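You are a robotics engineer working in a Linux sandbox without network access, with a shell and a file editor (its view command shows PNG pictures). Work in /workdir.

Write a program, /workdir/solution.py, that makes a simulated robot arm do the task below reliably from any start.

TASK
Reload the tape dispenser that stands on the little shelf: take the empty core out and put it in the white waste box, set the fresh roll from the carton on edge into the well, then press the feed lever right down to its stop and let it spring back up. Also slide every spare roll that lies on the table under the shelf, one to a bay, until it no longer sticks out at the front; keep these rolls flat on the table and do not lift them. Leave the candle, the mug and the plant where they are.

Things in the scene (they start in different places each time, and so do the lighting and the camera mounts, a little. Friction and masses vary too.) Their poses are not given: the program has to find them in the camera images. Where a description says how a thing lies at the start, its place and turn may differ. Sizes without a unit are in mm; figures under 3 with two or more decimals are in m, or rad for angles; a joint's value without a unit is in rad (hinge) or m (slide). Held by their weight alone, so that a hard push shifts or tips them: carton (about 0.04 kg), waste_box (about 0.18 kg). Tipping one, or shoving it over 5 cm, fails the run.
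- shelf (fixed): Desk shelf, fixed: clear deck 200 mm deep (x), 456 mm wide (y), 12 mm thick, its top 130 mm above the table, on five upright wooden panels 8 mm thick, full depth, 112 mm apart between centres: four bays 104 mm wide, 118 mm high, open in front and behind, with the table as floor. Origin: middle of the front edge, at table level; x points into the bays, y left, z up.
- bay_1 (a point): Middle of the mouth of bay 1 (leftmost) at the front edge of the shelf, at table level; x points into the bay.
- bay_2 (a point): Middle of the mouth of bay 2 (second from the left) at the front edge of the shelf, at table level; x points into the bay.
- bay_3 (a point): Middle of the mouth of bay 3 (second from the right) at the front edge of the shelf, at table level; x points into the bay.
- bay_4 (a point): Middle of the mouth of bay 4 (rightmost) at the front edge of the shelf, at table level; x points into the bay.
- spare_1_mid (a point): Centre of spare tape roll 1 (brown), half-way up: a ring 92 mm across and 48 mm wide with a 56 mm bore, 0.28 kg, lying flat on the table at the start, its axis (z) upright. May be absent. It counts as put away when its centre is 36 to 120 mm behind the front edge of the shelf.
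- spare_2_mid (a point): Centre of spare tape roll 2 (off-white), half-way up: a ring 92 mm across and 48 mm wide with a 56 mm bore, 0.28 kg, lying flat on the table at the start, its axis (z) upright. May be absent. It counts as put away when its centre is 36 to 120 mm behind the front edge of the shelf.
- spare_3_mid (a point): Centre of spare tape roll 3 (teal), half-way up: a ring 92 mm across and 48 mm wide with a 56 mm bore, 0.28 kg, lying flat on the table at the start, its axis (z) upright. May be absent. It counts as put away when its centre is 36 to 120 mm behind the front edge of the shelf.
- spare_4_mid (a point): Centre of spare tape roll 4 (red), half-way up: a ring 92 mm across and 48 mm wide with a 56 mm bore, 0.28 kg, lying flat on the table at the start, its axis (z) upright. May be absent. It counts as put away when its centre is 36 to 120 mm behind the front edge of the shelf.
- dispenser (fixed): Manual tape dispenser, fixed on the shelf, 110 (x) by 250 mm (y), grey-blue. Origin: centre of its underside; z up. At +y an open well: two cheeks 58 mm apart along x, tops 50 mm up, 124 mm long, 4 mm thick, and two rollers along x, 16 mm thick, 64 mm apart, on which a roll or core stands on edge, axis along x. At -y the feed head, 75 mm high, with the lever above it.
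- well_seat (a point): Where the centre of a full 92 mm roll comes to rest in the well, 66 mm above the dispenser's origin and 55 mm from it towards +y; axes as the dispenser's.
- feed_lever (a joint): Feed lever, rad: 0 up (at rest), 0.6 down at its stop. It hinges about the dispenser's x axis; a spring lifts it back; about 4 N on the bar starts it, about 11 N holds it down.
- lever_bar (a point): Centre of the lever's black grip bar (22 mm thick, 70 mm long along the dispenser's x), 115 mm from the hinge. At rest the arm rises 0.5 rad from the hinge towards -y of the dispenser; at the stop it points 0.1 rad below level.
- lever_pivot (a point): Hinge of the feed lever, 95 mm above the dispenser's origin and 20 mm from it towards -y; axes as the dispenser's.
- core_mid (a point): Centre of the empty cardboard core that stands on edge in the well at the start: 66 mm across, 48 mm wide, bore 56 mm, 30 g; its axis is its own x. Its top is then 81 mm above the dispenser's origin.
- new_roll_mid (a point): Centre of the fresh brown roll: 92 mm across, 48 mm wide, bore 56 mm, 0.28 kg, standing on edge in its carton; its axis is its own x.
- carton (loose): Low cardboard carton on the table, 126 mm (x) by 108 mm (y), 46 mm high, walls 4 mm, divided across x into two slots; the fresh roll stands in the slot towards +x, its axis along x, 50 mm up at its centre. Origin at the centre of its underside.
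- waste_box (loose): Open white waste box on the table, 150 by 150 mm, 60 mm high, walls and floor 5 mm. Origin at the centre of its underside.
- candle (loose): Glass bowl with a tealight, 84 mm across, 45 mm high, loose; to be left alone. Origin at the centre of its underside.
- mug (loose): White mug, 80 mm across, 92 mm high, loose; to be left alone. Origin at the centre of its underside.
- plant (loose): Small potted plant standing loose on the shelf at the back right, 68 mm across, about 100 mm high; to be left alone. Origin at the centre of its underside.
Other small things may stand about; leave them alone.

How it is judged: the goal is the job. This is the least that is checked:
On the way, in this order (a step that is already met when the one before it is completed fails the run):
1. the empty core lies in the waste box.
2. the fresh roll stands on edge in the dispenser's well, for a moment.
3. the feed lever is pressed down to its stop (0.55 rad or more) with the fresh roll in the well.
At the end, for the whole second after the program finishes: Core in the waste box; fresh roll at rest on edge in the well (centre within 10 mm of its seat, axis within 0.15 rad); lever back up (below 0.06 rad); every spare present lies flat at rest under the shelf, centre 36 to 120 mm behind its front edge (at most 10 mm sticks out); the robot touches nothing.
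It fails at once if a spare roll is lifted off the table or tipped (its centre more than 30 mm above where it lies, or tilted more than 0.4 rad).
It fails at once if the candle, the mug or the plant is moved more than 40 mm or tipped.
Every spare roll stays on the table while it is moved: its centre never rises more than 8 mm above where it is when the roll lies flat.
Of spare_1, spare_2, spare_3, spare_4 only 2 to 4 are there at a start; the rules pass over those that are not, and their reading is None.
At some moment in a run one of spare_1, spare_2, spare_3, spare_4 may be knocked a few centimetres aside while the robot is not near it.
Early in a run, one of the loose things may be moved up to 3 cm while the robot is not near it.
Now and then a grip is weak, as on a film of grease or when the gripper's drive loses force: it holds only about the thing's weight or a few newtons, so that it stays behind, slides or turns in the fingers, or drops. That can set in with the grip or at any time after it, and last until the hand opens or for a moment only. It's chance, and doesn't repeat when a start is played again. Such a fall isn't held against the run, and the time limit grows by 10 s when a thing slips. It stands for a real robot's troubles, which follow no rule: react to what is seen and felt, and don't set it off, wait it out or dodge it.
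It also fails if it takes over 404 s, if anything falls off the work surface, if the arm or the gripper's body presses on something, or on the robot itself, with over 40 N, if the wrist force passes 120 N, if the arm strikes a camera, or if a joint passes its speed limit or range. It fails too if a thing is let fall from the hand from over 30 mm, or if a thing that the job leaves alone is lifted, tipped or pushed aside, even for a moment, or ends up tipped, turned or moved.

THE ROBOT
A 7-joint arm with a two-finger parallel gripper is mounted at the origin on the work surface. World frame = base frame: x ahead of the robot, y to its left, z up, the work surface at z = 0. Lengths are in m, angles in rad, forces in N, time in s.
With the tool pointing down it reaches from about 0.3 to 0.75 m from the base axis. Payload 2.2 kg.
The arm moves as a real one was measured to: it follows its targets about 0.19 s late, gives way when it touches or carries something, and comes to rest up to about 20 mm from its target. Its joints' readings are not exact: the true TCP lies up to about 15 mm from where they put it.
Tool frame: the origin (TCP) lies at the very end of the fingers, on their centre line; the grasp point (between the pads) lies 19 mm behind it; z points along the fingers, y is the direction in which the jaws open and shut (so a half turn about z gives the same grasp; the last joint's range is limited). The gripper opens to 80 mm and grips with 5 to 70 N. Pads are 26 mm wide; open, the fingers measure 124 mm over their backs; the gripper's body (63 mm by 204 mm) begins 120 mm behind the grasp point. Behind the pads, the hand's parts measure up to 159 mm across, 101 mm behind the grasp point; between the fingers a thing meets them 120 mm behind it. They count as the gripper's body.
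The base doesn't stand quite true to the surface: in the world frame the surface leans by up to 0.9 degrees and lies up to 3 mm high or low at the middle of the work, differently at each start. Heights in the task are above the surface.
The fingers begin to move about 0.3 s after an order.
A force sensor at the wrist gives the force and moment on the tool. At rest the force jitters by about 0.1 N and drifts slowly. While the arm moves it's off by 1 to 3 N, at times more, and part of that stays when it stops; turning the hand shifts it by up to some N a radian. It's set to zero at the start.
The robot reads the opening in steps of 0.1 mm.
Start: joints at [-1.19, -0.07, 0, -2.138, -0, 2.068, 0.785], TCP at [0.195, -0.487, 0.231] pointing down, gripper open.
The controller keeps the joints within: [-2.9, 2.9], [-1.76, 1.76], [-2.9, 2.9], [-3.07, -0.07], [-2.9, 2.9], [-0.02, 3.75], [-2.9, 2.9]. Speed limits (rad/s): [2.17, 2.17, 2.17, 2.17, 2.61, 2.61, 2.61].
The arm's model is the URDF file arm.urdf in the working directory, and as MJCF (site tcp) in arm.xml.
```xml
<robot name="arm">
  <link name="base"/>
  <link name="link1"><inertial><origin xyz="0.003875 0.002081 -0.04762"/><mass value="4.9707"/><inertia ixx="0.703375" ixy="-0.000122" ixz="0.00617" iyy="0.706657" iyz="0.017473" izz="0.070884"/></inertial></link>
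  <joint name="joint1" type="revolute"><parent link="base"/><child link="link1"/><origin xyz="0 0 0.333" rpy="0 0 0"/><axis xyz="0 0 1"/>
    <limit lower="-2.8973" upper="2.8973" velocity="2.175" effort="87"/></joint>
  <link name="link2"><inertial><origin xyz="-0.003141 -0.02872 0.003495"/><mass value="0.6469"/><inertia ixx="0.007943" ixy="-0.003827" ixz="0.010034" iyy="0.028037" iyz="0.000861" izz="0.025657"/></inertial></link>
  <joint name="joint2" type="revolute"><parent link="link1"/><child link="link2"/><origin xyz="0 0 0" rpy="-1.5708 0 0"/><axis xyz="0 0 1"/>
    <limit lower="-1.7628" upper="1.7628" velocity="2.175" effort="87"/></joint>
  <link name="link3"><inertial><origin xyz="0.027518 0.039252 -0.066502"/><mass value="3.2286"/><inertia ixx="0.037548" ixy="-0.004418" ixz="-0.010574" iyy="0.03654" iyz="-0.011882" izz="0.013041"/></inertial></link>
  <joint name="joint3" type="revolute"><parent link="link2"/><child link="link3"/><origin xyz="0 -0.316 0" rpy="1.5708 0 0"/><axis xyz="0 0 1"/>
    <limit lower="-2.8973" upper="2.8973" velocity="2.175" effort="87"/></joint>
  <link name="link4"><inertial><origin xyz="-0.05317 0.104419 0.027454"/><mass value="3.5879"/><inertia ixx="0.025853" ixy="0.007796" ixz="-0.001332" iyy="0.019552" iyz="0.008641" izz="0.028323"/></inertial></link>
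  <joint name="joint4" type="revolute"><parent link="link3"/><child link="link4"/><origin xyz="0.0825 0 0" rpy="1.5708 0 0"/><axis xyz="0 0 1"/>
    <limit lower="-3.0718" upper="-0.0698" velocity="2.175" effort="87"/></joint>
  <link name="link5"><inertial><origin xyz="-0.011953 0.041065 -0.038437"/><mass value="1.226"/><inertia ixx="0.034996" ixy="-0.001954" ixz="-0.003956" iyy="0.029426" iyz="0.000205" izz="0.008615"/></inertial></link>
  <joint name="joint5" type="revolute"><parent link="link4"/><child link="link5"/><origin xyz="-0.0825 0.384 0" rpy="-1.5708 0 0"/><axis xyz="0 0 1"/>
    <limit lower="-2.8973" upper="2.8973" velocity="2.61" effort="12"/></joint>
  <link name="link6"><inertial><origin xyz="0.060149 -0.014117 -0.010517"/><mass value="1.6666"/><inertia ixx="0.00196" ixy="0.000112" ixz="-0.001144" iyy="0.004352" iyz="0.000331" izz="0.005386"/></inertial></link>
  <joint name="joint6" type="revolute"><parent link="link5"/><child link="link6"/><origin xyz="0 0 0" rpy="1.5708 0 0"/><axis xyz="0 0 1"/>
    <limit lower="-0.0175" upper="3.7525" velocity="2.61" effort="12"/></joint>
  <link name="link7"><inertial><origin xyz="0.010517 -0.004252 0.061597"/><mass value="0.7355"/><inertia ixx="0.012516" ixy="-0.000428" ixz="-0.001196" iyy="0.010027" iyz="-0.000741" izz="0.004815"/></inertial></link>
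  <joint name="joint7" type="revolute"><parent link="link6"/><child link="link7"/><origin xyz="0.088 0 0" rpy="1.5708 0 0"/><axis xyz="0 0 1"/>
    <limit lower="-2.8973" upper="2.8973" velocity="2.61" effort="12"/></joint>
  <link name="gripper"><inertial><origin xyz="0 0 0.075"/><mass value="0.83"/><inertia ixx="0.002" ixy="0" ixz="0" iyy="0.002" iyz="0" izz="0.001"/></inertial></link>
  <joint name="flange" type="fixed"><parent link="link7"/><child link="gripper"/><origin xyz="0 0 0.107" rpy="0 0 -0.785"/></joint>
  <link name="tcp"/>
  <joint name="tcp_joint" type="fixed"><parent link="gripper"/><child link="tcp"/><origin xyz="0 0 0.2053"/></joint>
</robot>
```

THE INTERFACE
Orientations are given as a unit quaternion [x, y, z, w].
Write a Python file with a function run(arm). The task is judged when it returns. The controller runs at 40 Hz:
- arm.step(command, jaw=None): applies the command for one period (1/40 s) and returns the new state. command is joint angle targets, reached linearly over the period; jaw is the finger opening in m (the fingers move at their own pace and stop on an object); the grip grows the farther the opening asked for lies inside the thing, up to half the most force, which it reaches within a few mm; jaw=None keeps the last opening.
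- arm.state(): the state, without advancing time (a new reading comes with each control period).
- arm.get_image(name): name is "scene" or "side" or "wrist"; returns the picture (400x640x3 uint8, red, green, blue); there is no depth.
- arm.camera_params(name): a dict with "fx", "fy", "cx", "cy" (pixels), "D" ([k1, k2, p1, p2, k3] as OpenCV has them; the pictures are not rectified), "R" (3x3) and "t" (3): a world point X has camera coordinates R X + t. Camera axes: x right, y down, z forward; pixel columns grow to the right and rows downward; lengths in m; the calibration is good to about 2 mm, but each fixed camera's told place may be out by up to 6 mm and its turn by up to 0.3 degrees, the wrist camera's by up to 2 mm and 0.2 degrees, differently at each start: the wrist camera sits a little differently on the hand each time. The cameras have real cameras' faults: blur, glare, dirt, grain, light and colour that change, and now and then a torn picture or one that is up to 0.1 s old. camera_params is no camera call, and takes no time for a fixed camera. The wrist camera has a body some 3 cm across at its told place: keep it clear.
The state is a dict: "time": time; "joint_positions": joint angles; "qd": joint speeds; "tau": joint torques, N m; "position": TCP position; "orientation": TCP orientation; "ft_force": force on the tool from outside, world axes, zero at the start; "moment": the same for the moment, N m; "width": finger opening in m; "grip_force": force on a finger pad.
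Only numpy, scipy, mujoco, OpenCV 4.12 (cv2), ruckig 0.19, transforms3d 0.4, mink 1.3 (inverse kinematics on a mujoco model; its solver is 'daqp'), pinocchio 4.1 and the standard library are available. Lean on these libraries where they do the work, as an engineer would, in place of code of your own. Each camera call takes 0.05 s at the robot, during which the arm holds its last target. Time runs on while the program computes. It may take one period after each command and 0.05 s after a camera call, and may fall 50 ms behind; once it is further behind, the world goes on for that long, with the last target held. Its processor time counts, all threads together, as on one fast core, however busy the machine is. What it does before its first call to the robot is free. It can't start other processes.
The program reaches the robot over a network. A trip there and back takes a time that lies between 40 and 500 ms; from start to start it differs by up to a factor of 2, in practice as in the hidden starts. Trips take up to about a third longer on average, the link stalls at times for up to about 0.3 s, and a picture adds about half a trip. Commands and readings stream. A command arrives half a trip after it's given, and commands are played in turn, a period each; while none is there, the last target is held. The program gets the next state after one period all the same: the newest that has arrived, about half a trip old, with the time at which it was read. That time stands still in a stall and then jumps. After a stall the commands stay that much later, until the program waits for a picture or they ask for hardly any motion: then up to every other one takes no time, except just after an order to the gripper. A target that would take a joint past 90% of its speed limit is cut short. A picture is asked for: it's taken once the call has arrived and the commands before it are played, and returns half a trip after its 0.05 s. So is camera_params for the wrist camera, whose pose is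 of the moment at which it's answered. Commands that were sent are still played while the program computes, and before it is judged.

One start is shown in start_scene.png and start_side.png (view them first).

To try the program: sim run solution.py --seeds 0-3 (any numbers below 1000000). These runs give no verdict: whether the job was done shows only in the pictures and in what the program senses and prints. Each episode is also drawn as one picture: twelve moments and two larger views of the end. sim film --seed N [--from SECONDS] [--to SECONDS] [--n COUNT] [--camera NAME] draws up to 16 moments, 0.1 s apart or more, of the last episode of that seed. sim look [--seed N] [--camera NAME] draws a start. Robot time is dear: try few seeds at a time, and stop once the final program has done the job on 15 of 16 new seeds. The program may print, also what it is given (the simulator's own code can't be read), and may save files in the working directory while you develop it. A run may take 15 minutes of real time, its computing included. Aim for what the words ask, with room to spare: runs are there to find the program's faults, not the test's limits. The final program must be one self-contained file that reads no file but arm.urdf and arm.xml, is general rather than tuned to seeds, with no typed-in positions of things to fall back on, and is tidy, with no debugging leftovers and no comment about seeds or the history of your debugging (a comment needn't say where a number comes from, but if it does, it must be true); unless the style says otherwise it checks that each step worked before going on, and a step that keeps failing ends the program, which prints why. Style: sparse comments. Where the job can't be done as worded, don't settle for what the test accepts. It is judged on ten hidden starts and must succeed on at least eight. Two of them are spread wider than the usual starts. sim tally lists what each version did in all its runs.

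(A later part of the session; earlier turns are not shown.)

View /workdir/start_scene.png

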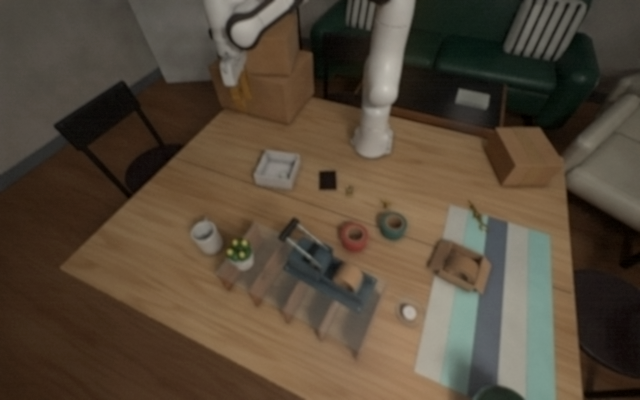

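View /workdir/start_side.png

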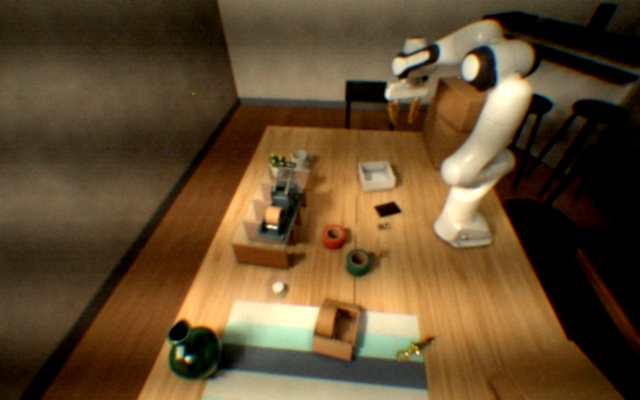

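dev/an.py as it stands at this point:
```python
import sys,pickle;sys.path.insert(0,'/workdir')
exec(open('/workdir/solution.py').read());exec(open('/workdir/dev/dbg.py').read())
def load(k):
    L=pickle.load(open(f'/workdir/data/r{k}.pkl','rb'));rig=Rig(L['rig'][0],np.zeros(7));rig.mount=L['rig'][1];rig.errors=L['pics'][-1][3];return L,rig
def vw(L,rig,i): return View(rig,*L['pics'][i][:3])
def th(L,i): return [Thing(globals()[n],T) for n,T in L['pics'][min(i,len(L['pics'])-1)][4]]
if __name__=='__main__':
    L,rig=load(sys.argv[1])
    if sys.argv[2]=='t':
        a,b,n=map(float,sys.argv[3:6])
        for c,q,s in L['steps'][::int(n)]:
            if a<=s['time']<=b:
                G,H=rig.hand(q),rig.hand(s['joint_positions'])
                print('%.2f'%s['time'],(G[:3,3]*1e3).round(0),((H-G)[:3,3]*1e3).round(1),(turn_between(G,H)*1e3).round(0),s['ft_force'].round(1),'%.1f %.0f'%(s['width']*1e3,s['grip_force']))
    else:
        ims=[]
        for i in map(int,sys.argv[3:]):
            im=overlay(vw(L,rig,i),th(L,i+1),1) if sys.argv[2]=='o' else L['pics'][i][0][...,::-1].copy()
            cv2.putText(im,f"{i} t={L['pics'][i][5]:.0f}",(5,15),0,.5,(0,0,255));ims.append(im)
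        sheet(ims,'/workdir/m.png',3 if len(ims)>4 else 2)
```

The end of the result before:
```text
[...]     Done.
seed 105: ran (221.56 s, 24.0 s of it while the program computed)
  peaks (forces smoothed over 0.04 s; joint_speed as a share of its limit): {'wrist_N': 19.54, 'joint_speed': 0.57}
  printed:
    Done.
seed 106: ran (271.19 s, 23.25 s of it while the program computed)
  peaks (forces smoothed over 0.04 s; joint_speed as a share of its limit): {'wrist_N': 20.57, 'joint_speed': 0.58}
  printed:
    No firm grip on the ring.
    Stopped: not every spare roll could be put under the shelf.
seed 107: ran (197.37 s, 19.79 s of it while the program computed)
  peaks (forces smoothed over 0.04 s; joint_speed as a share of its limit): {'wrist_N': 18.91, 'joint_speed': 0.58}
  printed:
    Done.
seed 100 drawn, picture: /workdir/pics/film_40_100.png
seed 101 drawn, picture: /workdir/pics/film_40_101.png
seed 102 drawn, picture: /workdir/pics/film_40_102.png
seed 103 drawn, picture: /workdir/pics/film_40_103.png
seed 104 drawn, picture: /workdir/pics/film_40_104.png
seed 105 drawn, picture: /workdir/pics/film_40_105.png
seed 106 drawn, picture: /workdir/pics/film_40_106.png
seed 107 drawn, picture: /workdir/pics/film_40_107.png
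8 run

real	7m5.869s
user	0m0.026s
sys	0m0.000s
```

```bash
cd /workdir; cat > dev/ends.py <<'E'
import cv2,sys,numpy as np
I=[cv2.imread(f)[675:] for f in sys.argv[2:]]
cv2.imwrite(sys.argv[1],cv2.resize(np.vstack([np.hstack(I[i:i+2]) for i in range(0,len(I),2)]),None,fx=.9,fy=.9,interpolation=cv2.INTER_AREA))
E
python dev/ends.py m1.png pics/film_40_10?.png; sim run dev/traced.py --seeds 106
```

View /workdir/m1.png

```text
seed 106: ran (273.95 s, 24.96 s of it while the program computed)
  peaks (forces smoothed over 0.04 s; joint_speed as a share of its limit): {'wrist_N': 17.18, 'joint_speed': 0.55}
  printed:
    35 p6 survey - [(643 -43 0 y-0.005 s0.59) (706 -21 130 y-0.078 s0.59) (491 -459 0 y0.097 s0.64) (457 452 0 y-0.215 s0.58) (709 34 178 y-0.077 s0.00) (461 89 0 y0.003 s0.82) (381 -226 0 y0.001 s0.80) (698 -367 0 y0.002 s0.74) (692 327 0 y0.002 s0.55)][-0.   5.4  4.1 -4.5  7.8 -3.3 17.7 -0.2  0.7 -0.2 -0.7 -0.8 -0.2  7.2 -6.6 11.9]
       hover 0.75 0.6
    57 p11 drag True  dF [2.1 1.7 2.3] w 12.0 g 0
    66 p12 push - [-50.2 168.4   0. ](644 -42 0 y-0.005 s0.48) dF [2.2 1.4 1.8] w 30.0 g 0
    68 p13 spare_in_bay (741 127 0 y-0.005 s0.14) [ 97.  169.6   0. ]
       hover 0.66 0.3
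    84 p16 drag True  dF [2.7 1.8 3. ] w 12.0 g 0
    93 p17 push - [ -49.4 -167.8    0. ](643 -43 0 y-0.004 s0.60) dF [2.5 1.3 1.6] w 30.0 g 0
    95 p18 spare_in_bay (702 -209 0 y-0.004 s0.47) [  59.4 -165.9    0. ]
    100 p19 inspect_well (709 35 181 y-0.066 s0.75) [-0.7 55.2 48. ](706 -20 133 y-0.079 s0.67)
    108 p19 grip True  dF [1.1 2.  1.8] w 45.9 g 35
    113 p21 held (497 -519 221 y0.088 s0.77) [-0.7  0.4 12.1]
    118 p21 lower_into_box True  dF [2.7 2.8 2.4] w 45.9 g 35
    122 p22 find_ring (490 -458 36 y0.085 s0.50) edge
    129 p24 roll_in_carton (487 449 50 y-0.222 s0.70) 0.59
    No firm grip on the ring.
    139 p24 grip False  dF [2.7 1.9 2.8] w 72.0 g 0
    144 p26 roll_in_carton (487 449 50 y-0.216 s0.68) 0.57
    153 p26 grip True  dF [2.5 1.7 5.2] w 46.3 g 35
    159 p28 held (710 33 273 y-0.099 s0.72) [-2.4 -0.3  3.3]
    164 p28 lower_into_well -  dF [2.5 2.8 2.5] w 46.3 g 35
    168 p29 inspect_well (709 34 198 y-0.080 s0.75) [-1.5 54.6 66. ](706 -21 132 y-0.078 s0.63)
    180 p30 press_lever -  dF [ 2.   1.9 17.3] w 24.0 g 0
    195 p37 spare_in_bay (741 125 0 y-0.004 s0.13) [ 97.1 168.4   0. ]
    195 p37 spare_in_bay (651 14 0 y-0.004 s0.11) [ 7.3 57.1  0. ]
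    199 p39 spare_in_bay (742 -99 0 y-0.004 s0.20) [ 99.1 -55.3   0. ]
    199 p39 spare_in_bay (702 -209 0 y-0.004 s0.46) [  59.4 -165.8    0. ]
    217 p47 spare_in_bay (741 125 0 y-0.004 s0.15) [ 97.3 168.2   0. ]
    217 p47 spare_in_bay (727 12 0 y-0.004 s0.12) [83.6 54.9  0. ]
    220 p49 spare_in_bay (742 -104 0 y-0.004 s0.19) [ 98.8 -60.5   0. ]
    220 p49 spare_in_bay (702 -209 0 y-0.004 s0.46) [  59.4 -165.9    0. ]
    238 p57 spare_in_bay (741 125 0 y-0.004 s0.14) [ 97.1 168.2   0. ]
    238 p57 spare_in_bay (727 11 0 y-0.004 s0.12) [83.4 54.8  0. ]
    242 p59 spare_in_bay (742 -102 0 y-0.004 s0.21) [ 99.  -58.4   0. ]
    242 p59 spare_in_bay (702 -209 0 y-0.004 s0.47) [  59.4 -165.9    0. ]
    260 p67 spare_in_bay (741 125 0 y-0.004 s0.14) [ 97.2 168.5   0. ]
    260 p67 spare_in_bay (658 12 0 y-0.004 s0.11) [14.7 54.7  0. ]
    264 p69 spare_in_bay (742 -102 0 y-0.004 s0.20) [ 99.1 -58.2   0. ]
    264 p69 spare_in_bay (702 -209 0 y-0.004 s0.45) [  59.4 -165.9    0. ]
    Stopped: not every spare roll could be put under the shelf.
    log 21171
seed 106 drawn, picture: /workdir/pics/film_41_106.png
1 run
```

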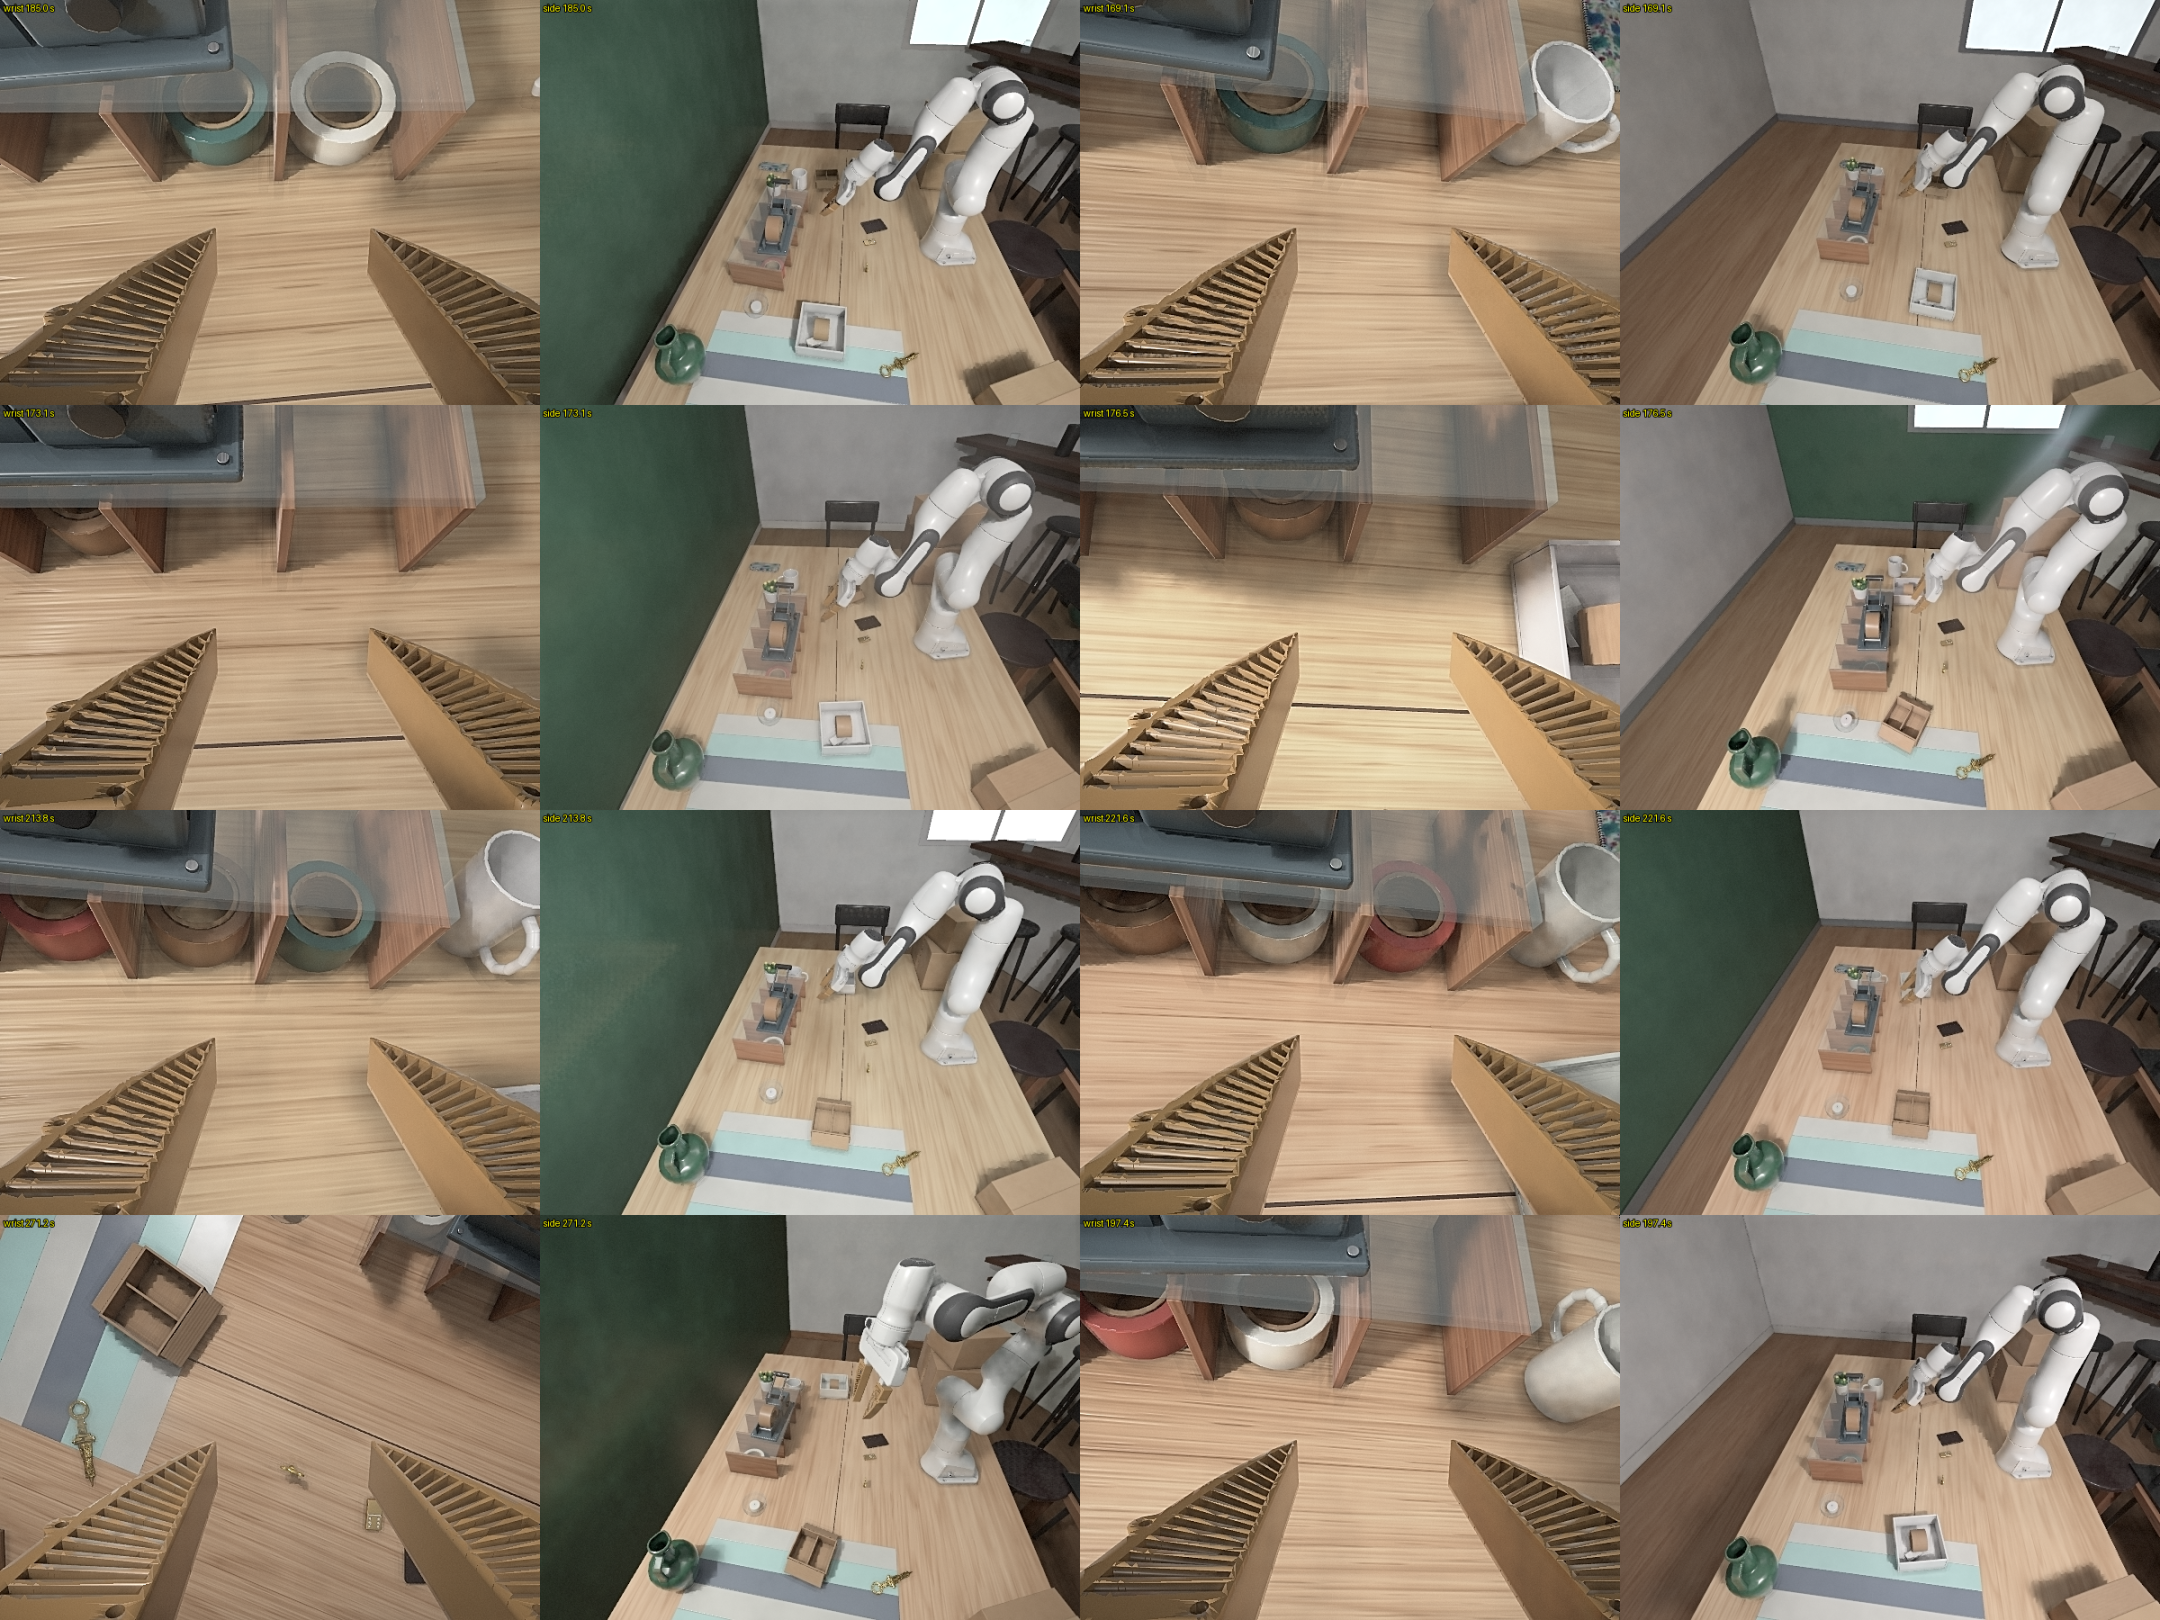

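```bash
cd /workdir; f=$(sim film --seed 106 --from 63.5 --to 68 --n 16 --camera wrist | awk '{print $2}'); cp $f m1.png; cat > dev/t7.py <<'E'
from an import *
L,rig=load('21171')
for ii in ([13],[36,37],[27,28],[19],[33,34,35]):
    v=[vw(L,rig,i) for i in ii];s,d=th(L,ii[0])[:2]
    b=max((refine(v,Thing(SPARE,s.T@pose((x,.168,0))),[s,d],reaches=(5,3,2,1.5)) for x in np.arange(.04,.18,.008)),key=lambda t:t.score);print(ii,s.local(b.p),b.score)
E
python dev/t7.py; python dev/an.py 21171 t 64 68 6
```

View /workdir/m1.png

```text
[13] [0.116  0.1726 0.    ] 0.5139911398643437
[36, 37] [0.1162 0.1729 0.    ] 0.48595921491532973
[27, 28] [0.1158 0.1728 0.    ] 0.6977387124914723
[19] [0.1153 0.1729 0.    ] 0.24706980829876066
[33, 34, 35] [0.1159 0.172  0.    ] 0.5292433269074304
64.03 [648. 126.  24.] [-37.4  -0.7  -0.4] [-24.  99.  14.] [-1.7 -1.1 -0.1] 30.0 0
64.22 [653. 125.  24.] [-29.4  -0.8  -1. ] [-12.  48.   8.] [-2.5 -1.  -0.9] 30.0 0
64.37 [653. 125.  24.] [-21.1  -0.7  -1.9] [-5. 19.  4.] [-2.5 -0.9  0. ] 30.0 1
64.85 [653. 125.  24.] [-2.  -0.1 -1.9] [-3.  8. -1.] [-1.5 -0.3 -0.6] 30.0 0
64.99 [653. 125.  24.] [-0.9 -0.  -2.1] [-2.  7. -1.] [-2.1 -0.8 -0.3] 30.0 1
65.15 [651. 126.  25.] [ 1.6 -0.  -2.8] [-1. -1. -2.] [-2.2 -0.9 -0.4] 30.0 0
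65.28 [638. 126.  28.] [14.3 -0.1 -6.2] [  8. -37.  -6.] [-2.4 -0.8 -0.4] 30.0 0
65.45 [618. 126.  33.] [ 34.   -0.2 -11.7] [ 20. -94. -13.] [-2.  -0.9 -0.2] 30.0 0
65.59 [601. 126.  38.] [ 49.3  -0.6 -17.3] [  28. -134.  -20.] [-1.4 -0.6 -0.6] 30.0 0
65.74 [595. 126.  40.] [ 46.6  -0.8 -19.1] [  24. -115.  -19.] [-0.3 -0.5 -2.2] 30.0 0
65.88 [594. 126.  40.] [ 33.1   0.1 -14.8] [ 15. -70. -13.] [-1.8  0.2 -1.5] 30.0 0
66.04 [591. 126.  48.] [ 18.9   1.5 -13.1] [  4. -15.  -5.] [-1.1 -0.6 -0. ] 30.0 0
66.16 [580. 126.  72.] [ 21.8   1.4 -31.7] [-7. 22.  1.] [-1.2 -0.6  0.4] 30.0 0
66.34 [566. 126. 103.] [ 30.9   0.5 -61.9] [-20.  58.   5.] [-1.1 -0.7 -0.9] 30.0 0
66.48 [557. 126. 125.] [ 37.2   0.2 -79.3] [-27.  75.   8.] [-1.1 -0.6 -1.2] 30.0 0
66.65 [554. 126. 130.] [ 33.6   1.1 -62.2] [-23.  56.   8.] [-1.6  0.1 -0. ] 30.0 0
66.78 [554. 126. 130.] [ 25.2   2.4 -33.3] [-13.  25.   7.] [-0.9 -1.2  0.7] 30.0 0
67.22 [554. 126. 130.] [ 0.5 -0.   2.8] [-3.  0.  4.] [-0.6 -0.5 -0.8] 30.0 0
67.36 [554. 126. 130.] [-0.7 -0.6  1.6] [-4.  3.  4.] [-1.2 -0.8 -0.4] 30.0 0
```

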